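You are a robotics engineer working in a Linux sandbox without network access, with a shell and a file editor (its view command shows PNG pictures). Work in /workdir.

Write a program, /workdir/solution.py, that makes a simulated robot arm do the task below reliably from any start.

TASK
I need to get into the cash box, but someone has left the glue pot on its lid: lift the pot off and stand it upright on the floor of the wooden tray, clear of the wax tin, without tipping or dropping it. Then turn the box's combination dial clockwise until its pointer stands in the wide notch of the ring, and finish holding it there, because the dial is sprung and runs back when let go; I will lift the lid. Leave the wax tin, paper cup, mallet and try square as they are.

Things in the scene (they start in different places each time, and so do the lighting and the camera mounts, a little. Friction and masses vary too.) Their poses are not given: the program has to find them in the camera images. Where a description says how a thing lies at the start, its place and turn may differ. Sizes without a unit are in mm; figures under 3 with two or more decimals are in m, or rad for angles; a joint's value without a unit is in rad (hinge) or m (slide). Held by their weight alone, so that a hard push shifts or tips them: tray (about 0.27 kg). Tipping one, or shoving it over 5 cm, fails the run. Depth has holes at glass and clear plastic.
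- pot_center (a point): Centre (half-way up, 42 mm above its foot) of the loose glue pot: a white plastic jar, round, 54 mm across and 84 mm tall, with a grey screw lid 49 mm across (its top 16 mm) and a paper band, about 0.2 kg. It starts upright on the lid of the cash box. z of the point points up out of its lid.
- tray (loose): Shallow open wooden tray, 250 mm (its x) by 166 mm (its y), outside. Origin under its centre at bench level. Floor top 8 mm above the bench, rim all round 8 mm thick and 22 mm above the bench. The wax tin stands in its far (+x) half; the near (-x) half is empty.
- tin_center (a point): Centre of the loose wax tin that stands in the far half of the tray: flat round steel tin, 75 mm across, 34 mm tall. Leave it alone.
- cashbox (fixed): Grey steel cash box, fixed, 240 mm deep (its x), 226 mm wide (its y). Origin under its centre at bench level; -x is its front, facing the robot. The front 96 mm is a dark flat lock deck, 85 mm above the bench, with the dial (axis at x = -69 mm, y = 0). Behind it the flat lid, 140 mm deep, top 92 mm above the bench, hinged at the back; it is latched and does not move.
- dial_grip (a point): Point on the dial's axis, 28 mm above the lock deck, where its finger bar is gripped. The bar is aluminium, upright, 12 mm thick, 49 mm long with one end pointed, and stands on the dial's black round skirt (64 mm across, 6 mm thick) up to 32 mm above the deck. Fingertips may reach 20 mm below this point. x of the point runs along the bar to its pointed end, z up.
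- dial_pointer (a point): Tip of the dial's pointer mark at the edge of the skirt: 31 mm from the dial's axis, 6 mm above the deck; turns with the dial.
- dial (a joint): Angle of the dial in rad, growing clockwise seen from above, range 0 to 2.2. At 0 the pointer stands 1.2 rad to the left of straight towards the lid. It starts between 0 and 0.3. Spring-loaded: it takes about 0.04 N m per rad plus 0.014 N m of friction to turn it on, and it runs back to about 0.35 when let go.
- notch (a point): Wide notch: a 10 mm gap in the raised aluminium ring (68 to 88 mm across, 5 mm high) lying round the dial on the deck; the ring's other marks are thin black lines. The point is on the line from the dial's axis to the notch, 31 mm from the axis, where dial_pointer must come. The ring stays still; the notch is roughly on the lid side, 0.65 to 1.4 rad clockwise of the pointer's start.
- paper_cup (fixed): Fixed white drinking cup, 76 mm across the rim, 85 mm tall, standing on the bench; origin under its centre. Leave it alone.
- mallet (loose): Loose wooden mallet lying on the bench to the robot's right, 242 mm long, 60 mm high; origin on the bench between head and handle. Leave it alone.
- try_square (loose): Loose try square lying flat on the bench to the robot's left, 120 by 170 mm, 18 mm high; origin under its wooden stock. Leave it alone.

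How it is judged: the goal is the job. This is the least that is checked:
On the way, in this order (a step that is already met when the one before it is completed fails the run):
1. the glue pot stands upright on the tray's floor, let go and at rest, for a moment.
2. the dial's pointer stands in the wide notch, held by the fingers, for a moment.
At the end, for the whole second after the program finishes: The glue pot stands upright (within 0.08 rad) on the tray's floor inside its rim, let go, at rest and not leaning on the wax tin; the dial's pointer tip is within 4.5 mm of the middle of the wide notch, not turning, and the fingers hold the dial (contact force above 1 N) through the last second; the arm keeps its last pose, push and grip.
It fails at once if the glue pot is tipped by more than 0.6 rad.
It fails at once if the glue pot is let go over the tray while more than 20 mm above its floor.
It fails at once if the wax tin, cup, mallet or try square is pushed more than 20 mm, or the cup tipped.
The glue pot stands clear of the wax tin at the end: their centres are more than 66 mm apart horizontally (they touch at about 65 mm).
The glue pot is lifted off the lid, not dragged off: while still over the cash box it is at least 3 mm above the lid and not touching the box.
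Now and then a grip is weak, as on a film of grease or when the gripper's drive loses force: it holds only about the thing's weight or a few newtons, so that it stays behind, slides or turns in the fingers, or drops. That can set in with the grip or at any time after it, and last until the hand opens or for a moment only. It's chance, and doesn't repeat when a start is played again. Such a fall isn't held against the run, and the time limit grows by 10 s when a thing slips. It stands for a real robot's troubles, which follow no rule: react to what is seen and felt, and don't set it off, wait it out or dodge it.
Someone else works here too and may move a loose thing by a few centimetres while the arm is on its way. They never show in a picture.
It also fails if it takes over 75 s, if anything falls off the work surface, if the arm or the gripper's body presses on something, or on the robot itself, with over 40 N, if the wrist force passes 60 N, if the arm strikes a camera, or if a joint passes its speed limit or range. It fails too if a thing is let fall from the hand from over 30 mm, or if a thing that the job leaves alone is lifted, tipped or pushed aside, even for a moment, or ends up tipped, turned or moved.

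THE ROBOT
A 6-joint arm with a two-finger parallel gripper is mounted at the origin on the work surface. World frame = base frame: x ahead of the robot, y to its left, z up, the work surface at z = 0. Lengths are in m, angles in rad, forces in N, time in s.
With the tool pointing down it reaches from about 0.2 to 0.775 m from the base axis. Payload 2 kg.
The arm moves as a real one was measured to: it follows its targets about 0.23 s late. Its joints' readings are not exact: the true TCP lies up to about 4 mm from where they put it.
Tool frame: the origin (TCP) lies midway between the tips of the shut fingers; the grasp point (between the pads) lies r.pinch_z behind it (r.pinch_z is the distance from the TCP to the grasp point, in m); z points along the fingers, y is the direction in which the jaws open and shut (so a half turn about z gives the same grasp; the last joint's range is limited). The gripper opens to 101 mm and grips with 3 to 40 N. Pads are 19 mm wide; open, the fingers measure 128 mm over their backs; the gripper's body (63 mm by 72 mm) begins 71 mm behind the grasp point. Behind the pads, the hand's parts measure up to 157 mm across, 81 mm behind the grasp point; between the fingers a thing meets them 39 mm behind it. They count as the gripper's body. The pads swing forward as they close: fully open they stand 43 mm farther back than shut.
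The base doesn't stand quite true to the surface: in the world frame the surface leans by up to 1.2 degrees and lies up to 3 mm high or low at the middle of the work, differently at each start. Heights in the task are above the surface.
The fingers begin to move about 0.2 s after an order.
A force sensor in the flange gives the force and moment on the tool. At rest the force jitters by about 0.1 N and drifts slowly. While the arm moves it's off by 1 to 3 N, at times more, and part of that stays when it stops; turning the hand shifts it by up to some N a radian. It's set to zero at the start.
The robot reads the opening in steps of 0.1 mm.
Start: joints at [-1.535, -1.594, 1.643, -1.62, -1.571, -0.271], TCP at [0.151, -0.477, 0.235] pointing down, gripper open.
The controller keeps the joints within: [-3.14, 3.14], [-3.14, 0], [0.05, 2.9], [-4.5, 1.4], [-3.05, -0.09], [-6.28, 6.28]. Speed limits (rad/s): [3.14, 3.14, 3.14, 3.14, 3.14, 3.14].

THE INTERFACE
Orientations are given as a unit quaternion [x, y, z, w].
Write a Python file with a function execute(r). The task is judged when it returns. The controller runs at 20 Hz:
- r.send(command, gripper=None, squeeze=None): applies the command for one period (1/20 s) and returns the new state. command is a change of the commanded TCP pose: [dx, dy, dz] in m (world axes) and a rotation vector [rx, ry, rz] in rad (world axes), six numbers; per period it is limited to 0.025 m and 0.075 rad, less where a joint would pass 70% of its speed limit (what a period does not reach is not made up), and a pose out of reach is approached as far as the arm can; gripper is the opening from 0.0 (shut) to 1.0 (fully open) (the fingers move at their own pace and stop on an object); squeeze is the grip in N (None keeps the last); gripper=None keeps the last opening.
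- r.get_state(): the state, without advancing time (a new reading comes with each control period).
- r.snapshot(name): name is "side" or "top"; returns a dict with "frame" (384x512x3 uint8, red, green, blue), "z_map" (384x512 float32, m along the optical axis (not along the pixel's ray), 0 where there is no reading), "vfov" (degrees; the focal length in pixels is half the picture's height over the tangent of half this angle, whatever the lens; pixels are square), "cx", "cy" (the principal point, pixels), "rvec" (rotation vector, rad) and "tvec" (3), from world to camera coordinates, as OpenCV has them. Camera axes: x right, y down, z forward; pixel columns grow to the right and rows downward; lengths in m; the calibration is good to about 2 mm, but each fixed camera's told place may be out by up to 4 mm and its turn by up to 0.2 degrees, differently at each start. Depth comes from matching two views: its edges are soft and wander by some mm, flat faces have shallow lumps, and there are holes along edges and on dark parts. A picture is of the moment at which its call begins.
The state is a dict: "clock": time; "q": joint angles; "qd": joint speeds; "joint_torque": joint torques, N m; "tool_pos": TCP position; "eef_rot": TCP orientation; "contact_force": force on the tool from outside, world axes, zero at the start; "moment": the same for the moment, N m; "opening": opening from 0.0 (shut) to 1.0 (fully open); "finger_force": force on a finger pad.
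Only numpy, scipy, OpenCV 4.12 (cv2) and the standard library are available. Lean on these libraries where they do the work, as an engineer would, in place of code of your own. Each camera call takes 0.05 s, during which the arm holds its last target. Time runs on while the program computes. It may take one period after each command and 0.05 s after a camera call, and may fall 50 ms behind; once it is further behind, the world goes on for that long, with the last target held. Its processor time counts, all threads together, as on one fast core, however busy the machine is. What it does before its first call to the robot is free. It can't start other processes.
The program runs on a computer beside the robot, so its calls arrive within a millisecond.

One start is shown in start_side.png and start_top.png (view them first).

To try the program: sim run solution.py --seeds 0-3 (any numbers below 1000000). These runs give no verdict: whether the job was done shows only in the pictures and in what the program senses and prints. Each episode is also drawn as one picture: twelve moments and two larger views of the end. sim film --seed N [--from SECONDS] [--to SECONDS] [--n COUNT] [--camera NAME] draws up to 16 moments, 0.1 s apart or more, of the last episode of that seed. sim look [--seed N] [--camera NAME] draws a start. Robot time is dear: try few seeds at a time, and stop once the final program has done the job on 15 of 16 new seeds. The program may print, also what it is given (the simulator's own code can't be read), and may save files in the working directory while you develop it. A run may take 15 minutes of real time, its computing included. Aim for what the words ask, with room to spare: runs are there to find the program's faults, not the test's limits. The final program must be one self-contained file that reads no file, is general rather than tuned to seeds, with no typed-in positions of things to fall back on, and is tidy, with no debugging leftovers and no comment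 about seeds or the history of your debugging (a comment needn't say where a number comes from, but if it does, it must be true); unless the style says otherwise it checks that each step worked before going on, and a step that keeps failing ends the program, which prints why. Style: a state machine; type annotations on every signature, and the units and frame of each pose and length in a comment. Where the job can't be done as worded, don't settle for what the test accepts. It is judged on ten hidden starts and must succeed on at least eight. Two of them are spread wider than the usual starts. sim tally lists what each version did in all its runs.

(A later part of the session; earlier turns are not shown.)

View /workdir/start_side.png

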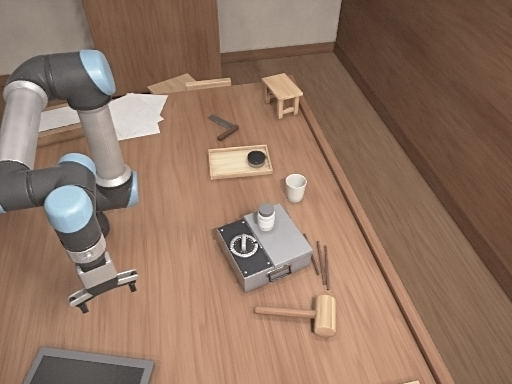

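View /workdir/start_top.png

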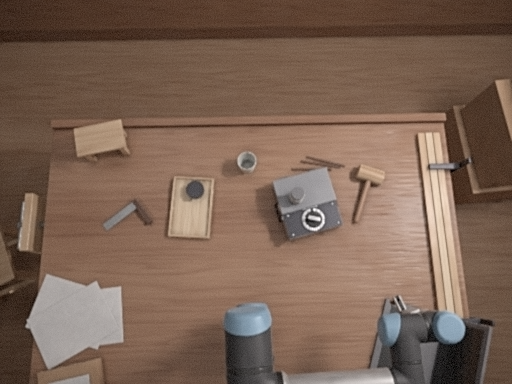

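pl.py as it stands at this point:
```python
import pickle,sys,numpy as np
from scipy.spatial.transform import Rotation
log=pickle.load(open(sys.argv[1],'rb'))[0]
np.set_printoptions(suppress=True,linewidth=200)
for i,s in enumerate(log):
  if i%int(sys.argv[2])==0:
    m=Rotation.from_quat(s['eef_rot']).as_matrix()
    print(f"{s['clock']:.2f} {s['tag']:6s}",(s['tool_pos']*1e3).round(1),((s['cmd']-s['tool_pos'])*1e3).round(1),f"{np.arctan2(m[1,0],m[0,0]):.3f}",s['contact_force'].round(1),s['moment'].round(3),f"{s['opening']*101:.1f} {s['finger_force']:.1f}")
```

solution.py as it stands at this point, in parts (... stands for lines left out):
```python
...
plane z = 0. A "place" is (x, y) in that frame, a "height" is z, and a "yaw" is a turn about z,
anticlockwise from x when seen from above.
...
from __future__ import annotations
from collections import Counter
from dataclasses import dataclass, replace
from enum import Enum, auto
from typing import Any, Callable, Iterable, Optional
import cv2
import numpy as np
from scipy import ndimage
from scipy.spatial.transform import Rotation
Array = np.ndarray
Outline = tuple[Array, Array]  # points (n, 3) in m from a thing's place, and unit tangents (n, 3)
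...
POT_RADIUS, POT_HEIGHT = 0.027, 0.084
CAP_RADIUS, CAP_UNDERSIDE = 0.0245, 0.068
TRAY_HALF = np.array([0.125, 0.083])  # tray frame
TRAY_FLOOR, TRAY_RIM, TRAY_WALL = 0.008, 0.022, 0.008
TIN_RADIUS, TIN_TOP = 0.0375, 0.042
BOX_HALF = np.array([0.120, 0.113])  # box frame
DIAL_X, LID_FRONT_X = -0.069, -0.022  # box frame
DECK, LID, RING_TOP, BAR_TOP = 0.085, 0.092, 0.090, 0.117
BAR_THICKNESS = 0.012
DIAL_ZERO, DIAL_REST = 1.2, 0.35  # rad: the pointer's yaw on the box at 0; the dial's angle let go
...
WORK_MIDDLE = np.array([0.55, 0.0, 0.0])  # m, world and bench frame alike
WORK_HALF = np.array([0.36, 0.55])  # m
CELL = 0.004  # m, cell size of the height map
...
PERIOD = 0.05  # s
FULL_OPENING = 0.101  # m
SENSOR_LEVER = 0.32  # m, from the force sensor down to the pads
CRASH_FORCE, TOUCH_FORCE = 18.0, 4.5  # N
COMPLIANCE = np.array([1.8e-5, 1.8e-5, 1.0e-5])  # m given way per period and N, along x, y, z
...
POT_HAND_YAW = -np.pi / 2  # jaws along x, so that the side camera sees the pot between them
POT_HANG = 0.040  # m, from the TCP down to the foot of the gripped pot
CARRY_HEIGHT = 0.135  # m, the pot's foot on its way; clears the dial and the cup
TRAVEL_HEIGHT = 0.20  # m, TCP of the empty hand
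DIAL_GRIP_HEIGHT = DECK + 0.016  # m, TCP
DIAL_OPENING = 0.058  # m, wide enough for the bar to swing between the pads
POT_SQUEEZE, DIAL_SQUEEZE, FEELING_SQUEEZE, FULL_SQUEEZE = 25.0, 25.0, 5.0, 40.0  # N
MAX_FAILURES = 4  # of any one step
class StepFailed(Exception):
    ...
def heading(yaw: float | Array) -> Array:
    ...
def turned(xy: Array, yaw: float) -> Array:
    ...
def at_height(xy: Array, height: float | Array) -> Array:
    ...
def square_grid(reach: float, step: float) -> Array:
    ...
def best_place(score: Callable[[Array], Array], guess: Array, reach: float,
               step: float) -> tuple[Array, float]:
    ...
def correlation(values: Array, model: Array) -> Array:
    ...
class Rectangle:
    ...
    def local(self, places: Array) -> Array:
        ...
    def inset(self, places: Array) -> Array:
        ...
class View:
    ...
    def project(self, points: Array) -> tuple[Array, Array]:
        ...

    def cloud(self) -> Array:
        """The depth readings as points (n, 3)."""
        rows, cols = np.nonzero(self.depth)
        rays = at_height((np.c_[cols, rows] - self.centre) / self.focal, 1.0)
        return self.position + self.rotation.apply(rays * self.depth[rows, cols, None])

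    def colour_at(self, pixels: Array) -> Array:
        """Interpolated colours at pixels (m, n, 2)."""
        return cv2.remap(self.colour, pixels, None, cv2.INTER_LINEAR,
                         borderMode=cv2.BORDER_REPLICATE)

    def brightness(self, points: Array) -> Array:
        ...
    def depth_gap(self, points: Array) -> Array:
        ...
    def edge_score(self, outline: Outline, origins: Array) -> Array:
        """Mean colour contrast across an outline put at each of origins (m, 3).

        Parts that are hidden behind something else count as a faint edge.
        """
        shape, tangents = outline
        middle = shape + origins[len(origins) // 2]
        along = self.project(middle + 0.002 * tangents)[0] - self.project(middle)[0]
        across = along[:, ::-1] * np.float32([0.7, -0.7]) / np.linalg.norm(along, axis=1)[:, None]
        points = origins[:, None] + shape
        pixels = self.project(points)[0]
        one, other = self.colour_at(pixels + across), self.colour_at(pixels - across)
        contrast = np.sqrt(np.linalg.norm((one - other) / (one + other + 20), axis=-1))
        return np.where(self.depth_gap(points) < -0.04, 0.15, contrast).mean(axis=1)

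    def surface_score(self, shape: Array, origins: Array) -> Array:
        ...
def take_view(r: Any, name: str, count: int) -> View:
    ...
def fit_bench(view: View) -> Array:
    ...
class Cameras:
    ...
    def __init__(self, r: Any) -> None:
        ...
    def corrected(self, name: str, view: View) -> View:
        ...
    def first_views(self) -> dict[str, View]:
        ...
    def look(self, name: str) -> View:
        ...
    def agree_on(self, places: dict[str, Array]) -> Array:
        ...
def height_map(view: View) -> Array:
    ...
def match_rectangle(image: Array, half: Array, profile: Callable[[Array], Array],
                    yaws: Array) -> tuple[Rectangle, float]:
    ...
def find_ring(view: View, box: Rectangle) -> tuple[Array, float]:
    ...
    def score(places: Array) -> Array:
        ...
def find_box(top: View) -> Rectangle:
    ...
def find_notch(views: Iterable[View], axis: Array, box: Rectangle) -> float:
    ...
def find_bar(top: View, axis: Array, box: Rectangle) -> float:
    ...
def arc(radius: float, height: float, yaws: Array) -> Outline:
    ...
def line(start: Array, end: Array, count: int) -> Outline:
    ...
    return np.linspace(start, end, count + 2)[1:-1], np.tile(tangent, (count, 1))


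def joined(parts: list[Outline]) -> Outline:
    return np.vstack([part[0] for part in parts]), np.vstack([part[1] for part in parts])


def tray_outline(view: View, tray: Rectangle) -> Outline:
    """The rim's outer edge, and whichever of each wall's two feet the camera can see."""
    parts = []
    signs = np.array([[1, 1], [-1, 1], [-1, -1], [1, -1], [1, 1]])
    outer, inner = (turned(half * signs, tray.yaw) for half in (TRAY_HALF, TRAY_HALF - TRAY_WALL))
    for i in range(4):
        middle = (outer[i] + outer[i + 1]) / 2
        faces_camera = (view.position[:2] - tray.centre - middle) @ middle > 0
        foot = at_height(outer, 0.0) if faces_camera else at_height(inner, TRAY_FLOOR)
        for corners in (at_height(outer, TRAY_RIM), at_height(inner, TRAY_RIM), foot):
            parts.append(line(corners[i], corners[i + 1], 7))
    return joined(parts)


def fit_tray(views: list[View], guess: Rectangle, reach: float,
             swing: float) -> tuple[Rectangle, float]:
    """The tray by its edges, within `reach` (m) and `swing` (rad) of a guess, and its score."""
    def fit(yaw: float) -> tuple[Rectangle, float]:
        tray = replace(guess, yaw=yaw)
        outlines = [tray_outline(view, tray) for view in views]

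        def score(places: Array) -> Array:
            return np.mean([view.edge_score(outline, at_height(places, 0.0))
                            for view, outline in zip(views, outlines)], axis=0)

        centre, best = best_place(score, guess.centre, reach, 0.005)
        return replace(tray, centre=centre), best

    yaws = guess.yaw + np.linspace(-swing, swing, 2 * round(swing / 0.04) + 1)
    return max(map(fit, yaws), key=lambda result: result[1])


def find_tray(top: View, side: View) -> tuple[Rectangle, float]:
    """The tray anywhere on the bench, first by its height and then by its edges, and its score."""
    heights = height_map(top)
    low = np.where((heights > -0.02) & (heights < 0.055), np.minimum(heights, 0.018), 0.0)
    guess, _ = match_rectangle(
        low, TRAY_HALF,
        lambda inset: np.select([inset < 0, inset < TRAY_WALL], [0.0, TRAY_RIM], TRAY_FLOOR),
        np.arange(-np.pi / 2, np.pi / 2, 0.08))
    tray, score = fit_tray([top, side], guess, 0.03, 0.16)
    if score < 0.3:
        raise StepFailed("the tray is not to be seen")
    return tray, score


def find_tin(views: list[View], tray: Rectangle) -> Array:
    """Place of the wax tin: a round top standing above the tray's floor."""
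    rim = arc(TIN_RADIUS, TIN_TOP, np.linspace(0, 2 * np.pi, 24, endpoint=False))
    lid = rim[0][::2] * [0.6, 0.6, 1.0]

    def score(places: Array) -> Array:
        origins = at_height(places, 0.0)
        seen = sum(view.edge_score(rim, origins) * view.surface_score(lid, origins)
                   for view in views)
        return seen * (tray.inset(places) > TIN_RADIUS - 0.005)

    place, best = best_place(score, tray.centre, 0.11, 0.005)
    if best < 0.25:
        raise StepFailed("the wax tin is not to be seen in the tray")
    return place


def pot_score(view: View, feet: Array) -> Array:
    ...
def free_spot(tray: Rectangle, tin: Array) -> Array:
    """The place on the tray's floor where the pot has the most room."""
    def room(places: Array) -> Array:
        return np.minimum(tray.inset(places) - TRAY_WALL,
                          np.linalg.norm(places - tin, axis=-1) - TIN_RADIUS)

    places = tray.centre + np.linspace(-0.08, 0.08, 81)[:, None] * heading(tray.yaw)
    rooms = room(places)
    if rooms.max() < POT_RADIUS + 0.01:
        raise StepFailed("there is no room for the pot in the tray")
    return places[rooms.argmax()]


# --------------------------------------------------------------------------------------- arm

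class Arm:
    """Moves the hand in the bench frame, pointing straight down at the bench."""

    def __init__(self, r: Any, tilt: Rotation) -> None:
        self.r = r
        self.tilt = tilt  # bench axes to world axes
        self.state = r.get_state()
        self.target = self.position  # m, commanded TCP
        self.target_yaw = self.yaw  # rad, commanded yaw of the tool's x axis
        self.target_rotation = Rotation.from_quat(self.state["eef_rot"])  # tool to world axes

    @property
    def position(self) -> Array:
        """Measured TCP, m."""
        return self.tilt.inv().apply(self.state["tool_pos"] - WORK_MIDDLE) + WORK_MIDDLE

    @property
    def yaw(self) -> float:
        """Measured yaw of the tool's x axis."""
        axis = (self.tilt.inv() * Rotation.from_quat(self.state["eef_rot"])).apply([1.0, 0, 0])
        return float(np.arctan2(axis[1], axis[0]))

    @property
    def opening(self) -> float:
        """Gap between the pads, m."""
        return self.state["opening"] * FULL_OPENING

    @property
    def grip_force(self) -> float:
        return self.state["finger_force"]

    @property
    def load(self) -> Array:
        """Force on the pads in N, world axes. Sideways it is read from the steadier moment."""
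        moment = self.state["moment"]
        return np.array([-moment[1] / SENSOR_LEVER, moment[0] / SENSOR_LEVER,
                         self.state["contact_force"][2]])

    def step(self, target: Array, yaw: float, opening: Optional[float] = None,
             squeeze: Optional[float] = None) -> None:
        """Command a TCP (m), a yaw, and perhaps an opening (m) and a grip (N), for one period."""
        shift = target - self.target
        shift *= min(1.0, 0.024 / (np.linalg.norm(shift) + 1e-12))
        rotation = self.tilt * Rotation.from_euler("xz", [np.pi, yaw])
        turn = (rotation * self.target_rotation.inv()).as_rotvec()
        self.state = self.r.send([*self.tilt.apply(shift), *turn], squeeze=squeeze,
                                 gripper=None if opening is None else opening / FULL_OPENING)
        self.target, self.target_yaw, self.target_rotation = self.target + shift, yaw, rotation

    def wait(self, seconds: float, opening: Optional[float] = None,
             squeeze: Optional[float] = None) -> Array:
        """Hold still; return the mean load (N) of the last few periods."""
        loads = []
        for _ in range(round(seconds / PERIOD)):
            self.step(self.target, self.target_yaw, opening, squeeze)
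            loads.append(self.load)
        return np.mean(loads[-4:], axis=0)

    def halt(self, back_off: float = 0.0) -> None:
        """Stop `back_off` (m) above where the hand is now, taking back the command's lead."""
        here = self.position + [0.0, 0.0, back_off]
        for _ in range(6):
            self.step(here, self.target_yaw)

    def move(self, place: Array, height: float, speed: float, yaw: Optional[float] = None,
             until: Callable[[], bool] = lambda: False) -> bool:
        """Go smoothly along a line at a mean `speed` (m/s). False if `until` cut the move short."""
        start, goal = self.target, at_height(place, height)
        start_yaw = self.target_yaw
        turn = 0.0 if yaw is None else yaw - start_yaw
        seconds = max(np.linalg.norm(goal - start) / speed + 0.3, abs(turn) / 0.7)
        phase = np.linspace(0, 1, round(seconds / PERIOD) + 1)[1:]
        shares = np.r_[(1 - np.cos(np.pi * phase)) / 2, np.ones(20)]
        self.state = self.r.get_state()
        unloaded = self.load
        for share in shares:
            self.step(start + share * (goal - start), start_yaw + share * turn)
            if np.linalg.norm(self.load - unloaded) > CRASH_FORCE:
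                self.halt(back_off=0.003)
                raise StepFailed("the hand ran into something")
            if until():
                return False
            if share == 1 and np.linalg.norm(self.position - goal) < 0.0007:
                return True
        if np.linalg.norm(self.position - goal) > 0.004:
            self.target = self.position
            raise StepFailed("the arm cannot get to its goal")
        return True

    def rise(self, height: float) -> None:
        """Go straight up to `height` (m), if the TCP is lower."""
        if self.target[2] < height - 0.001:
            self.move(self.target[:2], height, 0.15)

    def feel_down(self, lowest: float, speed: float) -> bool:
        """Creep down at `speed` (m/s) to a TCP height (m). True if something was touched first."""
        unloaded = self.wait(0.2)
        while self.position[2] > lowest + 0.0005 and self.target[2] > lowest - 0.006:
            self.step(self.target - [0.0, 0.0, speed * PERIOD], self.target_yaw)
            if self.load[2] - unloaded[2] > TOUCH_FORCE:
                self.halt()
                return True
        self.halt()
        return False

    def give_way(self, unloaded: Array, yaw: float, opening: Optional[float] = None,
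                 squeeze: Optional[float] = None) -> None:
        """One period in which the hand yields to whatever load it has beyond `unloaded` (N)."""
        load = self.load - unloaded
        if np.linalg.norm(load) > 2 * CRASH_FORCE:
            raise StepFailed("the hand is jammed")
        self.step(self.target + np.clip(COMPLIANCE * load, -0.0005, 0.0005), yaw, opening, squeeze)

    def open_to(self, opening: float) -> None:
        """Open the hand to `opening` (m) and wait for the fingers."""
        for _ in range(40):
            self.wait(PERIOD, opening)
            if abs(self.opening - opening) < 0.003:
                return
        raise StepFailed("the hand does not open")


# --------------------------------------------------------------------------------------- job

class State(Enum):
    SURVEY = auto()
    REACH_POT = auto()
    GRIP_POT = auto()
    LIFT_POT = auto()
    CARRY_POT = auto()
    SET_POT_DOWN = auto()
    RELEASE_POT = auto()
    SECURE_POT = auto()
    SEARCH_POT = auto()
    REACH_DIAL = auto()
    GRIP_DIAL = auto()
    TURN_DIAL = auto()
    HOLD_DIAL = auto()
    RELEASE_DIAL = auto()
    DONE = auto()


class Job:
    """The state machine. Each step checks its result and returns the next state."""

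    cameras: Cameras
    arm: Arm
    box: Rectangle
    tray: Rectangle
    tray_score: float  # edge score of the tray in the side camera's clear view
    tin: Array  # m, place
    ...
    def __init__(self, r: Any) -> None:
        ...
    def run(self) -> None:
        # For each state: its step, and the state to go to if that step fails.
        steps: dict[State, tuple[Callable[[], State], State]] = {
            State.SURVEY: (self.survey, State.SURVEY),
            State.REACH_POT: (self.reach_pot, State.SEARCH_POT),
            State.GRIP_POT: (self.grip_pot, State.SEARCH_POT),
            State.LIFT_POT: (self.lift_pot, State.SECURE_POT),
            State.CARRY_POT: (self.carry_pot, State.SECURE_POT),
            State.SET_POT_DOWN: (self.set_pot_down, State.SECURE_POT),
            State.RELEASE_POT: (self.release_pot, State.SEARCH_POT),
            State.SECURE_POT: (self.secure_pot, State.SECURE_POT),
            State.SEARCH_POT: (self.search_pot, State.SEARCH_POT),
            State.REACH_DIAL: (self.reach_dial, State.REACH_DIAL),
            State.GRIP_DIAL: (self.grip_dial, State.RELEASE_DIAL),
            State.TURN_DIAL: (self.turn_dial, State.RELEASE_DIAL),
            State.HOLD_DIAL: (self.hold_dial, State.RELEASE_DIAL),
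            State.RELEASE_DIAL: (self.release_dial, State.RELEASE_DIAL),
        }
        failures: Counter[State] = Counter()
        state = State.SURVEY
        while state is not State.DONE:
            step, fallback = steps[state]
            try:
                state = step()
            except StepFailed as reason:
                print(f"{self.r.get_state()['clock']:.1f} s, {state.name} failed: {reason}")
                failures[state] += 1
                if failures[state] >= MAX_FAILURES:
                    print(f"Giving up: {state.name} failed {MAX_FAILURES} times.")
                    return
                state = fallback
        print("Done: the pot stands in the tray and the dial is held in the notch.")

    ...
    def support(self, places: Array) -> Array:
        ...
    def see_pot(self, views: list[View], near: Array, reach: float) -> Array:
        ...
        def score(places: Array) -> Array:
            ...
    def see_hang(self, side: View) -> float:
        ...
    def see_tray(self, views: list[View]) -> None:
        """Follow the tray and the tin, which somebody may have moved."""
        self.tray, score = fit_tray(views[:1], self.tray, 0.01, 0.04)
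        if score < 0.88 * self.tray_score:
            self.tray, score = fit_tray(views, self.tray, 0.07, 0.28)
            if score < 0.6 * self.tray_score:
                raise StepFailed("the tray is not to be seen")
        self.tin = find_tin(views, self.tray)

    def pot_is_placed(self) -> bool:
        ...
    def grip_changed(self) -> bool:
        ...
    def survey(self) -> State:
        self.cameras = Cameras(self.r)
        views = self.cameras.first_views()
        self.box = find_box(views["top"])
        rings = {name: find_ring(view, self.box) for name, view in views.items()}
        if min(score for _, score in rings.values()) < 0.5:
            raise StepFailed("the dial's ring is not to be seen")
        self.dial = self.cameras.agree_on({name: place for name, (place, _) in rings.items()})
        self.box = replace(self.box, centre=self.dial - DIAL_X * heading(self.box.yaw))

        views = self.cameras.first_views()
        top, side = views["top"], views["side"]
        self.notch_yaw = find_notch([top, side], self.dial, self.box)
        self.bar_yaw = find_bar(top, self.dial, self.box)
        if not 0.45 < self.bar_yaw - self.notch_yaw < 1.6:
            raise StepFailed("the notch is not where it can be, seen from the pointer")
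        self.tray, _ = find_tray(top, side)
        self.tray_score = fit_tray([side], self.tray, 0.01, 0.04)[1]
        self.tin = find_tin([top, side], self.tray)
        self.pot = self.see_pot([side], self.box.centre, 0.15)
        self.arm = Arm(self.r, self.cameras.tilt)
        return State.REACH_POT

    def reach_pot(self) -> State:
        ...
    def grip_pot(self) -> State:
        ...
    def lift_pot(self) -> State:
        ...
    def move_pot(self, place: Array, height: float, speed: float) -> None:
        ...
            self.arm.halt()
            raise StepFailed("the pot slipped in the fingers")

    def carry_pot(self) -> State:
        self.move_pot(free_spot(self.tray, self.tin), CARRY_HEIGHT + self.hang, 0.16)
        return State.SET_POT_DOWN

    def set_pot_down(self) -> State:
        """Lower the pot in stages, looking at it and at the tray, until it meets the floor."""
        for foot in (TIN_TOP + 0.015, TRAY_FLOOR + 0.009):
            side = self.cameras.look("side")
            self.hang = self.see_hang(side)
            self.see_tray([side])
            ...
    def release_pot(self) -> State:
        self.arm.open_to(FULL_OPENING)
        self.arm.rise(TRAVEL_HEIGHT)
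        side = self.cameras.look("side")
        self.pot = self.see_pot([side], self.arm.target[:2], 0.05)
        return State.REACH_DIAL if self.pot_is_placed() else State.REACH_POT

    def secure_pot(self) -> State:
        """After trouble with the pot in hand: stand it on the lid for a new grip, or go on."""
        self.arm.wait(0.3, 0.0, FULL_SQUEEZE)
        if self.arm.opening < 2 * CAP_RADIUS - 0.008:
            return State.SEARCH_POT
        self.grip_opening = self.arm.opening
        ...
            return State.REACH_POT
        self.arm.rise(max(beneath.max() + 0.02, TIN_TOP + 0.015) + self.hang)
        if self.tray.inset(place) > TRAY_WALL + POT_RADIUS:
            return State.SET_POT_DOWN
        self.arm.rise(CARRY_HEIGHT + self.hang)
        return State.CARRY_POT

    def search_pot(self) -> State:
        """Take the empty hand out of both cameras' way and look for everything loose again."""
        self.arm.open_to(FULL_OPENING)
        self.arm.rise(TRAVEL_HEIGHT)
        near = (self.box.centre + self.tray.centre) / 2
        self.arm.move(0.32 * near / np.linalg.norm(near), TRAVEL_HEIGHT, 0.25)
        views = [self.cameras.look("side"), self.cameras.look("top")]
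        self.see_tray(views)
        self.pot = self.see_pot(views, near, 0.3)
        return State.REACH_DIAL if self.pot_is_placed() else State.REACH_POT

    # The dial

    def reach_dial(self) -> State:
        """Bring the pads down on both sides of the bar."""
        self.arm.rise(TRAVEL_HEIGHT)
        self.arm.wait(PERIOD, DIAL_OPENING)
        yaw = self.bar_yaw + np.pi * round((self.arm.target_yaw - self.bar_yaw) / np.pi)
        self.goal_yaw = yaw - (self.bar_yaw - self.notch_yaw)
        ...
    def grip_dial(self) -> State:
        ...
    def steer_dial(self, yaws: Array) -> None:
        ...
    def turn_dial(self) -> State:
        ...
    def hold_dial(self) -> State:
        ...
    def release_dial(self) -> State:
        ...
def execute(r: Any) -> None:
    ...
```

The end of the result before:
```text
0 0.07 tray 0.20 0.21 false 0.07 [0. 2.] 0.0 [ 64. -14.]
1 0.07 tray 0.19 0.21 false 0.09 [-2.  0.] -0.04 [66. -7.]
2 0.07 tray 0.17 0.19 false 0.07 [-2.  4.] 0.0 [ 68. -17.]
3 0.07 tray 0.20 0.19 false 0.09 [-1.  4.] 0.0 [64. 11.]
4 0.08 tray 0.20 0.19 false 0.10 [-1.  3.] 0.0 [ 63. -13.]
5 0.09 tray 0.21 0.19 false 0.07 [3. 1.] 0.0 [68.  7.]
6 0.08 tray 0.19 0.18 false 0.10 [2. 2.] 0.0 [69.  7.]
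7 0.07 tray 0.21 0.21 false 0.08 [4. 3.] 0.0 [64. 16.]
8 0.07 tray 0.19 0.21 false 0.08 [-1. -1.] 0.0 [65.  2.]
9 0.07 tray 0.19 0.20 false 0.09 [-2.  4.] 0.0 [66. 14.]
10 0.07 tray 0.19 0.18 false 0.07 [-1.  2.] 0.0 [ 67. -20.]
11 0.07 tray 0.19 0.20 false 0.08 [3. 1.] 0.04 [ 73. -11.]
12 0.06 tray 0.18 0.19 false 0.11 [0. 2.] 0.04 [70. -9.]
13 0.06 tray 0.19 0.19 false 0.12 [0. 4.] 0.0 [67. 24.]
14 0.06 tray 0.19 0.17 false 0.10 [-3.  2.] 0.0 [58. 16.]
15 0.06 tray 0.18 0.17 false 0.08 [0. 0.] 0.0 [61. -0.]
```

```bash
cd /workdir; python3 - <<'E'
import re
s=open('solution.py').read()
a=s.index('def tray_outline');b=s.index('def find_tin')
s=s[:a]+'''def tray_outline(view: View, tray: Rectangle) -> Outline:
    """The tray's silhouette: the foot of each wall that faces the camera, the top of the others."""
    corners = turned(TRAY_HALF * [[1, 1], [-1, 1], [-1, -1], [1, -1], [1, 1]], tray.yaw)
    parts = []
    for start, end in zip(corners, corners[1:]):
        middle = (start + end) / 2
        faces_camera = (view.position[:2] - tray.centre - middle) @ middle > 0
        height = 0.0 if faces_camera else TRAY_RIM
        parts.append(line(at_height(start, height), at_height(end, height), 12))
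    return joined(parts)


def fit_tray(views: list[View], guess: Rectangle) -> Rectangle:
    """The tray near a guess, from the change of hue round it, which shadows do not disturb."""
    views = [view.hue_only() for view in views]

    def fit(yaw: float) -> tuple[Rectangle, float]:
        tray = replace(guess, yaw=yaw)
        outlines = [tray_outline(view, tray) for view in views]

        def score(places: Array) -> Array:
            return np.mean([view.edge_score(outline, at_height(places, 0.0))
                            for view, outline in zip(views, outlines)], axis=0)

        centre, best = best_place(score, guess.centre, 0.07, 0.005)
        return replace(tray, centre=centre), best

    tray, best = max(map(fit, guess.yaw + np.linspace(-0.3, 0.3, 17)), key=lambda pair: pair[1])
    if best < 0.125:
        raise StepFailed("the tray is not to be seen")
    return tray


def find_tray(top: View, side: View) -> Rectangle:
    """The tray anywhere on the bench, first by its height and then by its edges."""
    heights = height_map(top)
    low = np.where((heights > -0.02) & (heights < 0.055), np.minimum(heights, 0.018), 0.0)
    guess, _ = match_rectangle(
        low, TRAY_HALF,
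        lambda inset: np.select([inset < 0, inset < TRAY_WALL], [0.0, TRAY_RIM], TRAY_FLOOR),
        np.arange(-np.pi / 2, np.pi / 2, 0.08))
    return fit_tray([top, side], guess)


'''+s[b:]
s=s.replace('''    def colour_at(self''','''    def hue_only(self) -> View:
        """The same view with every pixel equally bright."""
        colour = cv2.GaussianBlur(self.colour, (0, 0), 0.6) + 5
        return replace(self, colour=255 * colour / colour.sum(axis=-1, keepdims=True))

    def colour_at(self''')
s=s.replace('< -0.04, 0.15,','< -0.04, 0.1,')
s=s.replace('''    tray_score: float  # edge score of the tray in the side camera's clear view
''','')
a=s.index('        self.tray, score = fit_tray(views[:1]');b=s.index('        self.tin = find_tin(views, self.tray)')
s=s[:a]+'        self.tray = fit_tray(views, self.tray)\n'+s[b:]
s=s.replace('''        self.tray, _ = find_tray(top, side)
        self.tray_score = fit_tray([side], self.tray, 0.01, 0.04)[1]
''','''        self.tray = find_tray(top, side)
''')
open('solution.py','w').write(s)
E
cat > wrap.txt <<'E'

# ---- dev wrapper
import pickle, os
class Spy:
    def __init__(s,r): s.r=r;s.log=[];s.shots=[];s.tag='';s.job=None
    def get_state(s): return s.r.get_state()
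    def snapshot(s,n):
        d=s.r.snapshot(n);s.shots.append((s.tag,s.r.get_state()['clock'],n,d));return d
    def send(s,*a,**k):
        st=s.r.send(*a,**k);s.log.append(dict(st,tag=s.tag,cmd=s.job.arm.tilt.apply(s.job.arm.target-WORK_MIDDLE)+WORK_MIDDLE));return st
def execute(r):
    global best_place
    sp=Spy(r);j=Job(sp);sp.job=j;out=[]
    def tagged(n):
        f=getattr(j,n)
        def g():
            sp.tag=n;out.append(f'\n {r.get_state()["clock"]:.1f} {n}' if n in('survey','set_pot_down','reach_dial','secure_pot','search_pot') else f'| {r.get_state()["clock"]:.1f} {n}');return f()
        setattr(j,n,g)
    for st in State:
        if st is not State.DONE: tagged(st.name.lower())
    def shown(n,fmt):
        f=getattr(j,n)
        def g(*a):
            o=f(*a);out.append(fmt(o));return o
        setattr(j,n,g)
    bp=best_place;last=[]
    def spy(*a):
        o=bp(*a);last.append(o[1]);return o
    best_place=spy
    shown('see_pot',lambda o:f'P{(o*1e3).round().astype(int)}{last[-1]:.2f}')
    shown('see_hang',lambda o:f'H{o*1e3:.0f}')
    shown('see_tray',lambda o:f'T{(j.tray.centre*1e3).round().astype(int)}{max(last[-18:-1]):.2f},{last[-1]:.2f}')
    try: j.run()
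    finally:
        print(' '.join(out))
        e=sp.log[-1]
        print(f"END open {e['opening']*101:.1f} grip {e['finger_force']:.0f} Mz {e['moment'][2]:.3f} dialshift {((j.arm.position[:2]-j.dial)*1e3).round(1)} turn {j.bar_yaw-j.notch_yaw:.2f} pot in tray {(j.tray.local(j.pot[:2])*1e3).round()} tin {np.linalg.norm(j.pot[:2]-j.tin)*1e3:.0f}")
        sp.tag='end';sp.snapshot('side');sp.snapshot('top')
        n=len(os.listdir('logs'));print('log',n)
        pickle.dump((sp.log,sp.shots,dict(dial=j.dial,notch=j.notch_yaw,tilt=j.cameras.tilt.as_rotvec())),open(f'logs/{n}.pkl','wb'))
E
mkdir -p logs; cat solution.py wrap.txt > dev.py; sim run dev.py --seeds 0-3
```

```text
seed 0: ran (34.33 s, 0.78 s of it while the program computed)
  peaks (forces smoothed over 0.04 s; joint_speed as a share of its limit): {'wrist_N': 11.63, 'joint_speed': 0.29}
  printed:
    Done: the pot stands in the tray and the dial is held in the notch.
    
     0.0 survey P[ 570 -175   92]0.42 | 1.0 reach_pot P[ 570 -175   92]0.37 P[ 570 -176   92]0.37 | 6.5 grip_pot P[ 572 -175   92]0.47 | 8.4 lift_pot H42 H44 | 10.5 carry_pot 
     13.4 set_pot_down H44 T[605 190]0.20,0.57 H40 T[605 190]0.19,0.54 H41 | 18.6 release_pot P[561 183   8]0.30 
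     21.0 reach_dial | 26.8 grip_dial | 29.7 turn_dial | 31.9 hold_dial
    END open 11.1 grip 22 Mz 0.104 dialshift [ 2.4 -2.3] turn 0.97 pot in tray [-44.  -2.] tin 110
    log 2
seed 1: ran (34.98 s, 0.88 s of it while the program computed)
  peaks (forces smoothed over 0.04 s; joint_speed as a share of its limit): {'wrist_N': 14.04, 'joint_speed': 0.31}
  printed:
    Done: the pot stands in the tray and the dial is held in the notch.
    
     0.0 survey P[595  73  92]0.40 | 1.1 reach_pot P[595  73  92]0.38 P[595  74  92]0.36 | 7.3 grip_pot P[588  74  92]0.47 | 9.2 lift_pot H42 H42 | 11.3 carry_pot 
     13.8 set_pot_down H40 T[ 552 -212]0.19,0.52 H38 T[ 552 -212]0.19,0.49 H38 | 18.6 release_pot P[ 503 -206    8]0.34 
     21.1 reach_dial | 26.5 grip_dial | 29.9 turn_dial | 32.6 hold_dial
    END open 11.0 grip 22 Mz 0.060 dialshift [ 5.4 -2.2] turn 1.15 pot in tray [-49.   4.] tin 115
    log 3
seed 2: ran (34.7 s, 0.9 s of it while the program computed)
  peaks (forces smoothed over 0.04 s; joint_speed as a share of its limit): {'wrist_N': 9.87, 'joint_speed': 0.28}
  printed:
    Done: the pot stands in the tray and the dial is held in the notch.
    
     0.0 survey P[ 630 -140   92]0.42 | 1.1 reach_pot P[ 630 -140   92]0.40 P[ 630 -140   92]0.41 | 6.8 grip_pot P[ 633 -140   92]0.46 | 8.8 lift_pot H39 H41 | 10.8 carry_pot 
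     13.6 set_pot_down H46 T[617 173]0.20,0.65 H45 T[617 174]0.19,0.65 H40 | 19.2 release_pot P[577 184   8]0.31 
     21.7 reach_dial | 27.2 grip_dial | 29.8 turn_dial | 32.3 hold_dial
    END open 11.0 grip 22 Mz 0.098 dialshift [ 0.4 -1.9] turn 1.07 pot in tray [-41.  -0.] tin 110
    log 1
seed 3: ran (33.8 s, 0.9 s of it while the program computed)
  peaks (forces smoothed over 0.04 s; joint_speed as a share of its limit): {'wrist_N': 13.78, 'joint_speed': 0.36}
  printed:
    Done: the pot stands in the tray and the dial is held in the notch.
    
     0.0 survey P[638 144  92]0.40 | 1.0 reach_pot P[639 142  92]0.40 P[638 144  92]0.38 | 7.5 grip_pot P[638 142  92]0.43 | 9.4 lift_pot H45 H42 | 11.5 carry_pot 
     14.2 set_pot_down H38 T[ 574 -171]0.20,0.56 H33 T[ 574 -171]0.19,0.55 H34 | 18.6 release_pot P[ 530 -158    8]0.39 
     21.0 reach_dial | 26.4 grip_dial | 29.3 turn_dial | 31.3 hold_dial
    END open 10.8 grip 22 Mz 0.079 dialshift [-4.7  7.5] turn 0.87 pot in tray [-46.   5.] tin 113
    log 0
seed 0 drawn, picture: /workdir/pics/film_21_0.png
seed 1 drawn, picture: /workdir/pics/film_21_1.png
seed 2 drawn, picture: /workdir/pics/film_21_2.png
seed 3 drawn, picture: /workdir/pics/film_21_3.png
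4 run
```

```bash
cd /workdir; cat > v8.py <<'E'
import pickle,numpy as np,cv2,sys
rows=[]
for n in sys.argv[1:]:
    log,shots,info=pickle.load(open(f'logs/{n}.pkl','rb'))
    t=[];ts=np.array([s['clock'] for s in log])
    sel=[s for s in shots if s[2]=='side' and s[0]!='survey']
    for tag,c,_,d in sel[::2][-10:]:
        p=log[min(np.searchsorted(ts,c),len(log)-1)]['tool_pos'].copy()
        if tag=='release_pot':p[2]=.05
        f=192/np.tan(np.radians(d['vfov'])/2);u=cv2.projectPoints(p[None],d['rvec'],d['tvec'],np.array([[f,0,d['cx']],[0,f,d['cy']],[0,0,1]]),None)[0].ravel().astype(int)
        im=cv2.resize(d['frame'][u[1]-26:u[1]+26,u[0]-20:u[0]+20,::-1],None,fx=5,fy=5,interpolation=cv2.INTER_CUBIC);cv2.putText(im,tag,(2,12),0,.45,(0,255,255));t.append(im)
    rows.append(np.hstack(t))
    c=[s for s in log if s['tag']=='set_pot_down'][-1];print(n,c['tool_pos'],info['tilt'])
cv2.imwrite('o.png',np.vstack(rows))
E
python3 v8.py 0 1 2 3; python3 pl.py logs/0.pkl 2 | grep -E "dial|grip_pot|set_pot" | cut -c1-150 | awk 'NR<20 || (NR>50 && NR<70) || NR>108'
```

View /workdir/o.png

```text
0 [ 0.52975871 -0.16579412  0.04730957] [ 0.00309381 -0.02126851  0.        ]
1 [0.57473133 0.18240331 0.05142957] [ 0.01500501 -0.00673293  0.        ]
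2 [0.56149212 0.18350734 0.05013079] [0.01345822 0.00092277 0.        ]
3 [ 0.50903946 -0.210771    0.04976346] [0.00108951 0.01854566 0.        ]
7.58 grip_pot [636.6 142.  134.4] [-0.  -0.   0.1] -1.571 [ 0.2 -0.7 -0.4] [-0.006  0.037  0.006] 101.0 0.0
7.68 grip_pot [636.6 142.  134.5] [-0. -0.  0.] -1.571 [-0.2 -0.3  0. ] [0.001 0.035 0.009] 101.0 0.0
7.78 grip_pot [636.6 142.  134.5] [-0. -0. -0.] -1.571 [ 0.3 -0.6 -0.4] [-0.     0.039  0.006] 98.6 0.0
7.88 grip_pot [636.6 142.  134.5] [0. 0. 0.] -1.571 [ 0.1 -0.6 -0. ] [-0.007  0.029 -0.007] 90.5 0.0
7.98 grip_pot [636.6 142.  134.5] [0. 0. 0.] -1.571 [-0.1 -0.5 -0.4] [0.018 0.03  0.003] 79.1 0.0
8.08 grip_pot [636.6 142.  134.5] [0. 0. 0.] -1.571 [ 0.2 -0.8 -0.5] [-0.003  0.026  0.01 ] 72.1 0.0
8.18 grip_pot [636.6 142.  134.5] [-0.  0.  0.] -1.571 [ 0.2 -0.9 -0.2] [-0.01   0.047 -0.016] 71.9 0.0
8.28 grip_pot [636.6 142.  134.5] [-0.  0. -0.] -1.571 [ 0.3 -0.3 -0.2] [-0.008  0.03   0.009] 71.9 0.0
8.38 grip_pot [636.6 142.  134.5] [-0. -0.  0.] -1.571 [-0.1 -0.7 -0.2] [ 0.002  0.029 -0.013] 68.1 0.0
8.48 grip_pot [636.6 142.  134.5] [-0. -0.  0.] -1.571 [ 0.2 -0.5 -0.4] [-0.009  0.028  0.002] 64.1 0.0
8.58 grip_pot [636.6 142.  134.5] [0. 0. 0.] -1.571 [ 0.  -0.5 -0.3] [ 0.011  0.023 -0.001] 60.1 0.0
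8.68 grip_pot [636.6 142.  134.5] [-0. -0. -0.] -1.571 [ 0.8 -0.2  0.3] [ 0.014 -0.205  0.001] 56.1 0.3
8.78 grip_pot [636.8 142.  134.9] [-0.2 -0.  -0.4] -1.571 [-0.7 -0.3  3.3] [-0.017  0.231  0.007] 52.8 15.9
8.88 grip_pot [636.8 142.  135. ] [-0.2 -0.  -0.5] -1.571 [-1.2 -0.8  4.6] [-0.01   0.363  0.006] 52.4 24.0
8.98 grip_pot [636.8 142.  135. ] [-0.2 -0.  -0.5] -1.571 [-0.9 -0.6  4.6] [-0.01   0.361  0.01 ] 52.4 24.0
9.08 grip_pot [636.8 142.  135. ] [-0.2 -0.  -0.5] -1.571 [-0.9 -0.4  4.6] [-0.022  0.365  0.008] 52.4 24.0
9.18 grip_pot [636.8 142.  135. ] [-0.2 -0.  -0.5] -1.571 [-1.  -0.7  4.4] [-0.     0.369  0.016] 52.4 24.0
9.28 grip_pot [636.8 142.  135. ] [-0.2 -0.  -0.5] -1.571 [-0.8 -0.7  4.6] [-0.004  0.368 -0.005] 52.4 24.0
14.47 set_pot_down [ 526.8 -166.1  174.6] [ 0.1 -0.1 -0.1] -1.571 [ 0.3 -0.2 -2. ] [-0.017  0.027 -0.007] 52.3 25.6
17.88 set_pot_down [ 529.5 -165.7   48.8] [ 0.1 -0.1 -0.6] -1.571 [ 0.2 -0.2 -1.5] [-0.016  0.041  0.003] 52.3 25.6
17.98 set_pot_down [ 529.5 -165.7   48.4] [ 0.1 -0.1 -0.9] -1.571 [ 0.5  0.  -1.4] [-0.019  0.019  0.008] 52.3 25.6
18.07 set_pot_down [ 529.5 -165.7   47.8] [ 0.1 -0.1 -1.1] -1.571 [ 0.1 -0.2 -1.4] [-0.024  0.034  0.006] 52.3 25.6
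18.18 set_pot_down [ 529.6 -165.7   47.2] [ 0.  -0.1 -1.4] -1.571 [-2.4  1.3  7.7] [0.607 0.98  0.028] 52.4 26.3
18.27 set_pot_down [ 529.8 -165.8   47.2] [-0.2  0.1  0.1] -1.571 [-4.4  2.  13.7] [0.908 1.593 0.037] 52.4 26.7
18.38 set_pot_down [ 529.8 -165.8   47.3] [-0.2  0.1 -0. ] -1.571 [-1.6  0.9  6.9] [0.44  0.767 0.027] 52.4 26.2
18.48 set_pot_down [ 529.8 -165.8   47.3] [-0.2  0.1 -0.1] -1.571 [-0.1 -0.1  3.1] [0.157 0.224 0.023] 52.4 26.0
21.07 reach_dial [ 526.4 -166.2  198.9] [-0.   0.   0.1] -1.571 [ 0.1 -0.3 -0.6] [-0.001  0.035  0.005] 101.0 0.0
21.18 reach_dial [ 526.4 -166.1  199. ] [-0.   0.6  0.1] -1.571 [ 0.2 -0.6 -0.9] [-0.01   0.039 -0.003] 101.0 0.0
21.27 reach_dial [ 526.3 -165.2  199. ] [-0.2  5.1  0. ] -1.573 [ 0.4 -0.7 -0.8] [-0.044  0.019  0.002] 98.3 0.0
21.38 reach_dial [ 526.2 -161.6  199. ] [-0.5 11.9  0.1] -1.583 [-0.4 -1.3 -0.3] [-0.069  0.009 -0.003] 90.3 0.0
21.48 reach_dial [ 525.9 -153.9  198.9] [-0.8 19.5  0.2] -1.602 [0.8 0.3 0.6] [-0.08   0.043  0.009] 78.8 0.0
21.57 reach_dial [ 525.6 -141.8  199. ] [-1.2 26.9  0.1] -1.631 [-0.7 -0.4  0.2] [-0.073  0.034 -0.004] 64.2 0.0
21.68 reach_dial [ 525.2 -125.6  199.1] [-1.6 33.5  0.1] -1.671 [-0.7 -1.3  0.8] [-0.076  0.022 -0.003] 58.1 0.0
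21.77 reach_dial [ 524.7 -105.6  199.2] [-2.  38.9  0.1] -1.719 [ 0.8  0.5 -0.4] [-0.07   0.016  0.011] 57.9 0.0
21.88 reach_dial [524.  -82.5 199.2] [-2.4 42.9  0.1] -1.775 [ 1.9 -1.   0.3] [-0.051  0.029  0.001] 57.9 0.0
21.98 reach_dial [523.3 -57.4 199.3] [-2.7 45.2  0.1] -1.837 [-0.2 -0.5 -1. ] [-0.037  0.03   0.012] 57.9 0.0
22.07 reach_dial [522.4 -31.  199.4] [-2.9 45.8  0.1] -1.901 [ 0.9 -0.4 -1.1] [-0.     0.018  0.002] 57.9 0.0
22.18 reach_dial [521.5  -4.5 199.4] [-2.9 44.7  0.1] -1.966 [ 0.1 -1.7  0.1] [0.002 0.013 0.008] 57.9 0.0
26.18 reach_dial [517.9 114.7  99.2] [ 0.  -0.   1.3] -2.257 [ 0.8 -0.5 -0.3] [ 0.003  0.031 -0.004] 57.9 0.0
26.27 reach_dial [517.9 114.7  99.5] [ 0. -0.  1.] -2.257 [ 0.5 -0.5 -0.1] [-0.008  0.031 -0.004] 57.9 0.0
26.38 reach_dial [517.9 114.7 100. ] [-0.   0.   0.5] -2.257 [ 0.6 -1.  -0.1] [-0.004  0.038  0.011] 57.9 0.0
26.48 grip_dial [517.9 114.7 100.3] [-0.   0.   0.2] -2.257 [ 0.3 -0.8 -0.1] [-0.004  0.038  0.014] 57.9 0.0
26.57 grip_dial [517.9 114.7 100.4] [-0.   0.   0.1] -2.257 [ 0.3 -1.  -0.3] [-0.005  0.025  0.   ] 57.9 0.0
26.68 grip_dial [517.9 114.7 100.5] [-0.  0.  0.] -2.257 [ 0.4 -0.8 -0.7] [-0.002  0.024  0.002] 46.7 0.0
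26.77 grip_dial [517.9 114.7 100.5] [-0.  0.  0.] -2.257 [ 0.4 -0.9 -0.4] [0.005 0.022 0.019] 34.6 0.0
26.88 grip_dial [517.9 114.7 100.5] [-0.  0.  0.] -2.257 [ 0.4 -0.6 -0.3] [-0.017  0.03   0.009] 34.0 0.0
26.98 grip_dial [517.9 114.7 100.5] [-0. -0.  0.] -2.257 [ 0.4 -0.9  0. ] [0.006 0.027 0.   ] 34.0 0.0
27.07 grip_dial [517.9 114.7 100.5] [-0.  0.  0.] -2.257 [ 0.2 -0.9 -0.2] [-0.013  0.024  0.015] 33.1 0.0
27.18 grip_dial [517.9 114.7 100.5] [-0. -0.  0.] -2.257 [ 0.8 -1.  -0.4] [-0.005  0.022  0.015] 31.2 0.0
27.27 grip_dial [517.9 114.7 100.5] [-0. -0.  0.] -2.257 [ 0.3 -0.9 -0.1] [-0.01   0.019 -0.005] 29.2 0.0
27.38 grip_dial [517.9 114.7 100.5] [-0. -0.  0.] -2.257 [ 0.5 -1.  -0.2] [0.001 0.02  0.011] 27.3 0.0
27.48 grip_dial [517.9 114.7 100.5] [ 0. -0.  0.] -2.257 [ 0.3 -0.7 -0.2] [-0.016  0.021  0.002] 25.4 0.0
27.57 grip_dial [517.9 114.7 100.6] [-0. -0.  0.] -2.257 [ 0.4 -0.9 -0.4] [-0.014  0.016  0.001] 23.3 0.0
27.68 grip_dial [517.9 114.7 100.6] [-0. -0.  0.] -2.257 [ 0.2 -0.7 -0.4] [-0.01   0.025  0.009] 21.4 0.0
27.77 grip_dial [517.9 114.7 100.6] [-0. -0.  0.] -2.257 [ 0.5 -0.9 -0.4] [-0.012  0.036  0.008] 19.5 0.0
27.88 grip_dial [517.9 114.7 100.6] [-0.  0.  0.] -2.257 [ 0.6 -1.1 -0.6] [-0.02   0.029 -0.   ] 17.6 0.0
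27.98 grip_dial [517.8 114.8 100.6] [ 0.1 -0.2 -0. ] -2.257 [-2.4 -0.1  2.4] [0.408 0.95  0.051] 15.8 1.5
28.07 grip_dial [517.5 115.1 100.7] [ 0.4 -0.4 -0.1] -2.257 [-6.8  1.8  7.1] [1.006 2.382 0.115] 14.4 3.7
28.18 grip_dial [517.4 115.2 100.7] [ 0.2 -0.4  0. ] -2.256 [-6.7  2.1  6.5] [1.042 2.326 0.102] 14.3 3.7
28.27 grip_dial [517.2 115.3 100.8] [ 0.1 -0.4  0.1] -2.256 [-6.8  2.2  6. ] [1.166 2.259 0.109] 13.7 3.8
28.38 grip_dial [517.  115.4 100.8] [ 0.1 -0.4  0.2] -2.256 [-6.4  2.8  5.5] [1.323 2.196 0.103] 13.2 3.8
28.48 grip_dial [516.7 115.6 100.9] [ 0.1 -0.4  0.2] -2.256 [-6.   3.5  4.7] [1.471 2.125 0.101] 12.5 3.9
28.57 grip_dial [516.5 115.8 101. ] [ 0.1 -0.4  0.2] -2.256 [-4.3  3.3  2.9] [1.414 1.688 0.12 ] 11.9 6.9
28.68 grip_dial [516.4 115.9 101.1] [ 0.  -0.3  0.2] -2.256 [-2.8  2.8  1.3] [1.278 1.119 0.113] 11.5 12.0
28.77 grip_dial [516.3 115.9 101.2] [-0.1 -0.2  0.2] -2.256 [-0.9  2.1  0. ] [1.068 0.58  0.075] 11.1 17.1
28.88 grip_dial [516.2 115.9 101.3] [-0.1 -0.2  0.1] -2.257 [ 0.1  1.5 -0.9] [0.823 0.178 0.061] 10.8 22.1
28.98 grip_dial [516.2 116.  101.3] [-0.1 -0.1  0.1] -2.257 [ 1.   0.9 -1.8] [ 0.616 -0.144  0.038] 10.8 21.9
29.07 grip_dial [516.2 116.  101.3] [-0.  -0.   0.1] -2.257 [ 1.5  0.4 -2.4] [ 0.436 -0.288  0.036] 10.8 21.9
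29.18 grip_dial [516.2 116.  101.3] [ 0. -0.  0.] -2.257 [ 1.7 -0.3 -2.1] [ 0.286 -0.277  0.035] 10.8 21.9
29.27 grip_dial [516.2 116.  101.3] [0. 0. 0.] -2.257 [ 1.3 -0.7 -1.5] [ 0.177 -0.16   0.032] 10.8 21.9
29.38 turn_dial [516.2 116.1 101.3] [ 0.  0. -0.] -2.257 [ 0.8 -0.9 -0.9] [ 0.069 -0.041  0.038] 10.8 22.0
29.48 turn_dial [516.2 116.1 101.3] [0.1 0.  0. ] -2.257 [ 0.3 -0.8 -0.4] [0.027 0.095 0.039] 10.8 22.1
29.57 turn_dial [516.2 116.1 101.3] [ 0.1  0.  -0. ] -2.262 [-0.4 -0.6  0.3] [0.033 0.255 0.04 ] 10.8 22.2
29.68 turn_dial [516.1 116.1 101.2] [ 0.1 -0.   0. ] -2.273 [-0.4 -0.3  0.7] [0.126 0.493 0.057] 10.8 22.2
29.77 turn_dial [516.1 116.2 101.2] [ 0.1 -0.1  0. ] -2.293 [-1.6  0.3  1.2] [0.293 0.773 0.074] 10.8 22.3
29.88 turn_dial [515.9 116.3 101.2] [ 0.2 -0.2  0.1] -2.322 [-2.6  0.2  2.4] [0.54  1.13  0.077] 10.8 22.4
29.98 turn_dial [515.8 116.5 101.2] [ 0.2 -0.3  0.1] -2.360 [-4.3  1.1  3.3] [0.865 1.481 0.103] 10.8 22.6
30.07 turn_dial [515.6 116.7 101.2] [ 0.3 -0.4  0.2] -2.406 [-5.2  2.6  2.7] [1.244 1.798 0.129] 10.8 22.6
30.18 turn_dial [515.3 116.9 101.2] [ 0.3 -0.5  0.3] -2.459 [-5.5  3.3  3.5] [1.668 2.021 0.13 ] 10.8 22.7
30.27 turn_dial [515.1 117.2 101.3] [ 0.4 -0.6  0.3] -2.517 [-7.1  4.3  2.7] [2.103 2.148 0.166] 10.8 22.7
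30.38 turn_dial [514.8 117.6 101.3] [ 0.4 -0.7  0.4] -2.580 [-6.   5.8  2.3] [2.574 2.162 0.182] 10.8 22.6
30.48 turn_dial [514.5 117.9 101.3] [ 0.4 -0.9  0.4] -2.646 [-5.8  6.7  0.5] [3.027 2.092 0.208] 10.8 22.6
30.57 turn_dial [514.3 118.3 101.3] [ 0.4 -0.9  0.4] -2.713 [-5.   7.7  0.5] [3.412 1.957 0.22 ] 10.8 22.6
30.68 turn_dial [514.  118.8 101.3] [ 0.4 -1.   0.4] -2.780 [-4.8  9.6 -0.1] [3.733 1.751 0.22 ] 10.8 22.5
30.77 turn_dial [513.8 119.2 101.3] [ 0.4 -1.   0.4] -2.844 [-3.8  9.8 -0.1] [3.987 1.507 0.229] 10.8 22.5
30.88 turn_dial [513.7 119.7 101.3] [ 0.4 -1.   0.4] -2.905 [-2.8 10.5 -1.6] [4.098 1.226 0.247] 10.8 22.4
30.98 turn_dial [513.6 120.1 101.3] [ 0.4 -1.   0.4] -2.960 [-2.8 10.8 -1.7] [4.122 0.94  0.244] 10.8 22.3
31.07 turn_dial [513.4 120.5 101.3] [ 0.4 -0.9  0.4] -3.009 [-0.9  9.9 -2.8] [4.011 0.715 0.245] 10.8 22.2
31.18 turn_dial [513.4 120.9 101.3] [ 0.4 -0.9  0.4] -3.051 [-1.8  9.6 -3. ] [3.764 0.523 0.227] 10.8 22.2
31.27 turn_dial [513.3 121.2 101.3] [ 0.4 -0.7  0.3] -3.083 [-1.5  8.7 -3.3] [3.421 0.427 0.219] 10.8 22.1
31.38 hold_dial [513.3 121.5 101.3] [ 0.3 -0.6  0.3] -3.106 [-0.7  7.2 -3.1] [2.978 0.399 0.186] 10.8 22.1
31.48 hold_dial [513.3 121.7 101.3] [ 0.3 -0.5  0.2] -3.119 [-1.4  5.7 -2.7] [2.438 0.411 0.17 ] 10.8 22.1
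31.57 hold_dial [513.3 121.8 101.3] [ 0.3 -0.3  0.2] -3.126 [-1.1  3.8 -1.9] [1.892 0.444 0.151] 10.8 22.1
31.68 hold_dial [513.3 121.9 101.3] [ 0.3 -0.2  0.2] -3.129 [-1.2  2.6 -1.7] [1.388 0.468 0.133] 10.8 22.2
31.77 hold_dial [513.3 122.  101.3] [ 0.2 -0.1  0.2] -3.131 [-1.5  0.9 -1.2] [0.972 0.477 0.119] 10.8 22.2
31.88 hold_dial [513.3 122.1 101.3] [ 0.2 -0.1  0.1] -3.131 [-1.1  0.1 -1.2] [0.639 0.422 0.109] 10.8 22.2
31.98 hold_dial [513.2 122.1 101.3] [ 0.1 -0.   0.1] -3.132 [-0.8 -0.5 -1.3] [0.407 0.344 0.095] 10.8 22.2
32.08 hold_dial [513.2 122.1 101.3] [0.1 0.  0.1] -3.132 [-0.7 -1.  -1.2] [0.231 0.284 0.084] 10.8 22.2
32.17 hold_dial [513.2 122.2 101.3] [0.1 0.  0.1] -3.132 [-0.7 -1.8 -1.2] [0.116 0.217 0.08 ] 10.8 22.2
32.27 hold_dial [513.2 122.2 101.3] [0.1 0.  0.1] -3.132 [-0.6 -2.  -1.2] [0.038 0.156 0.071] 10.8 22.1
```

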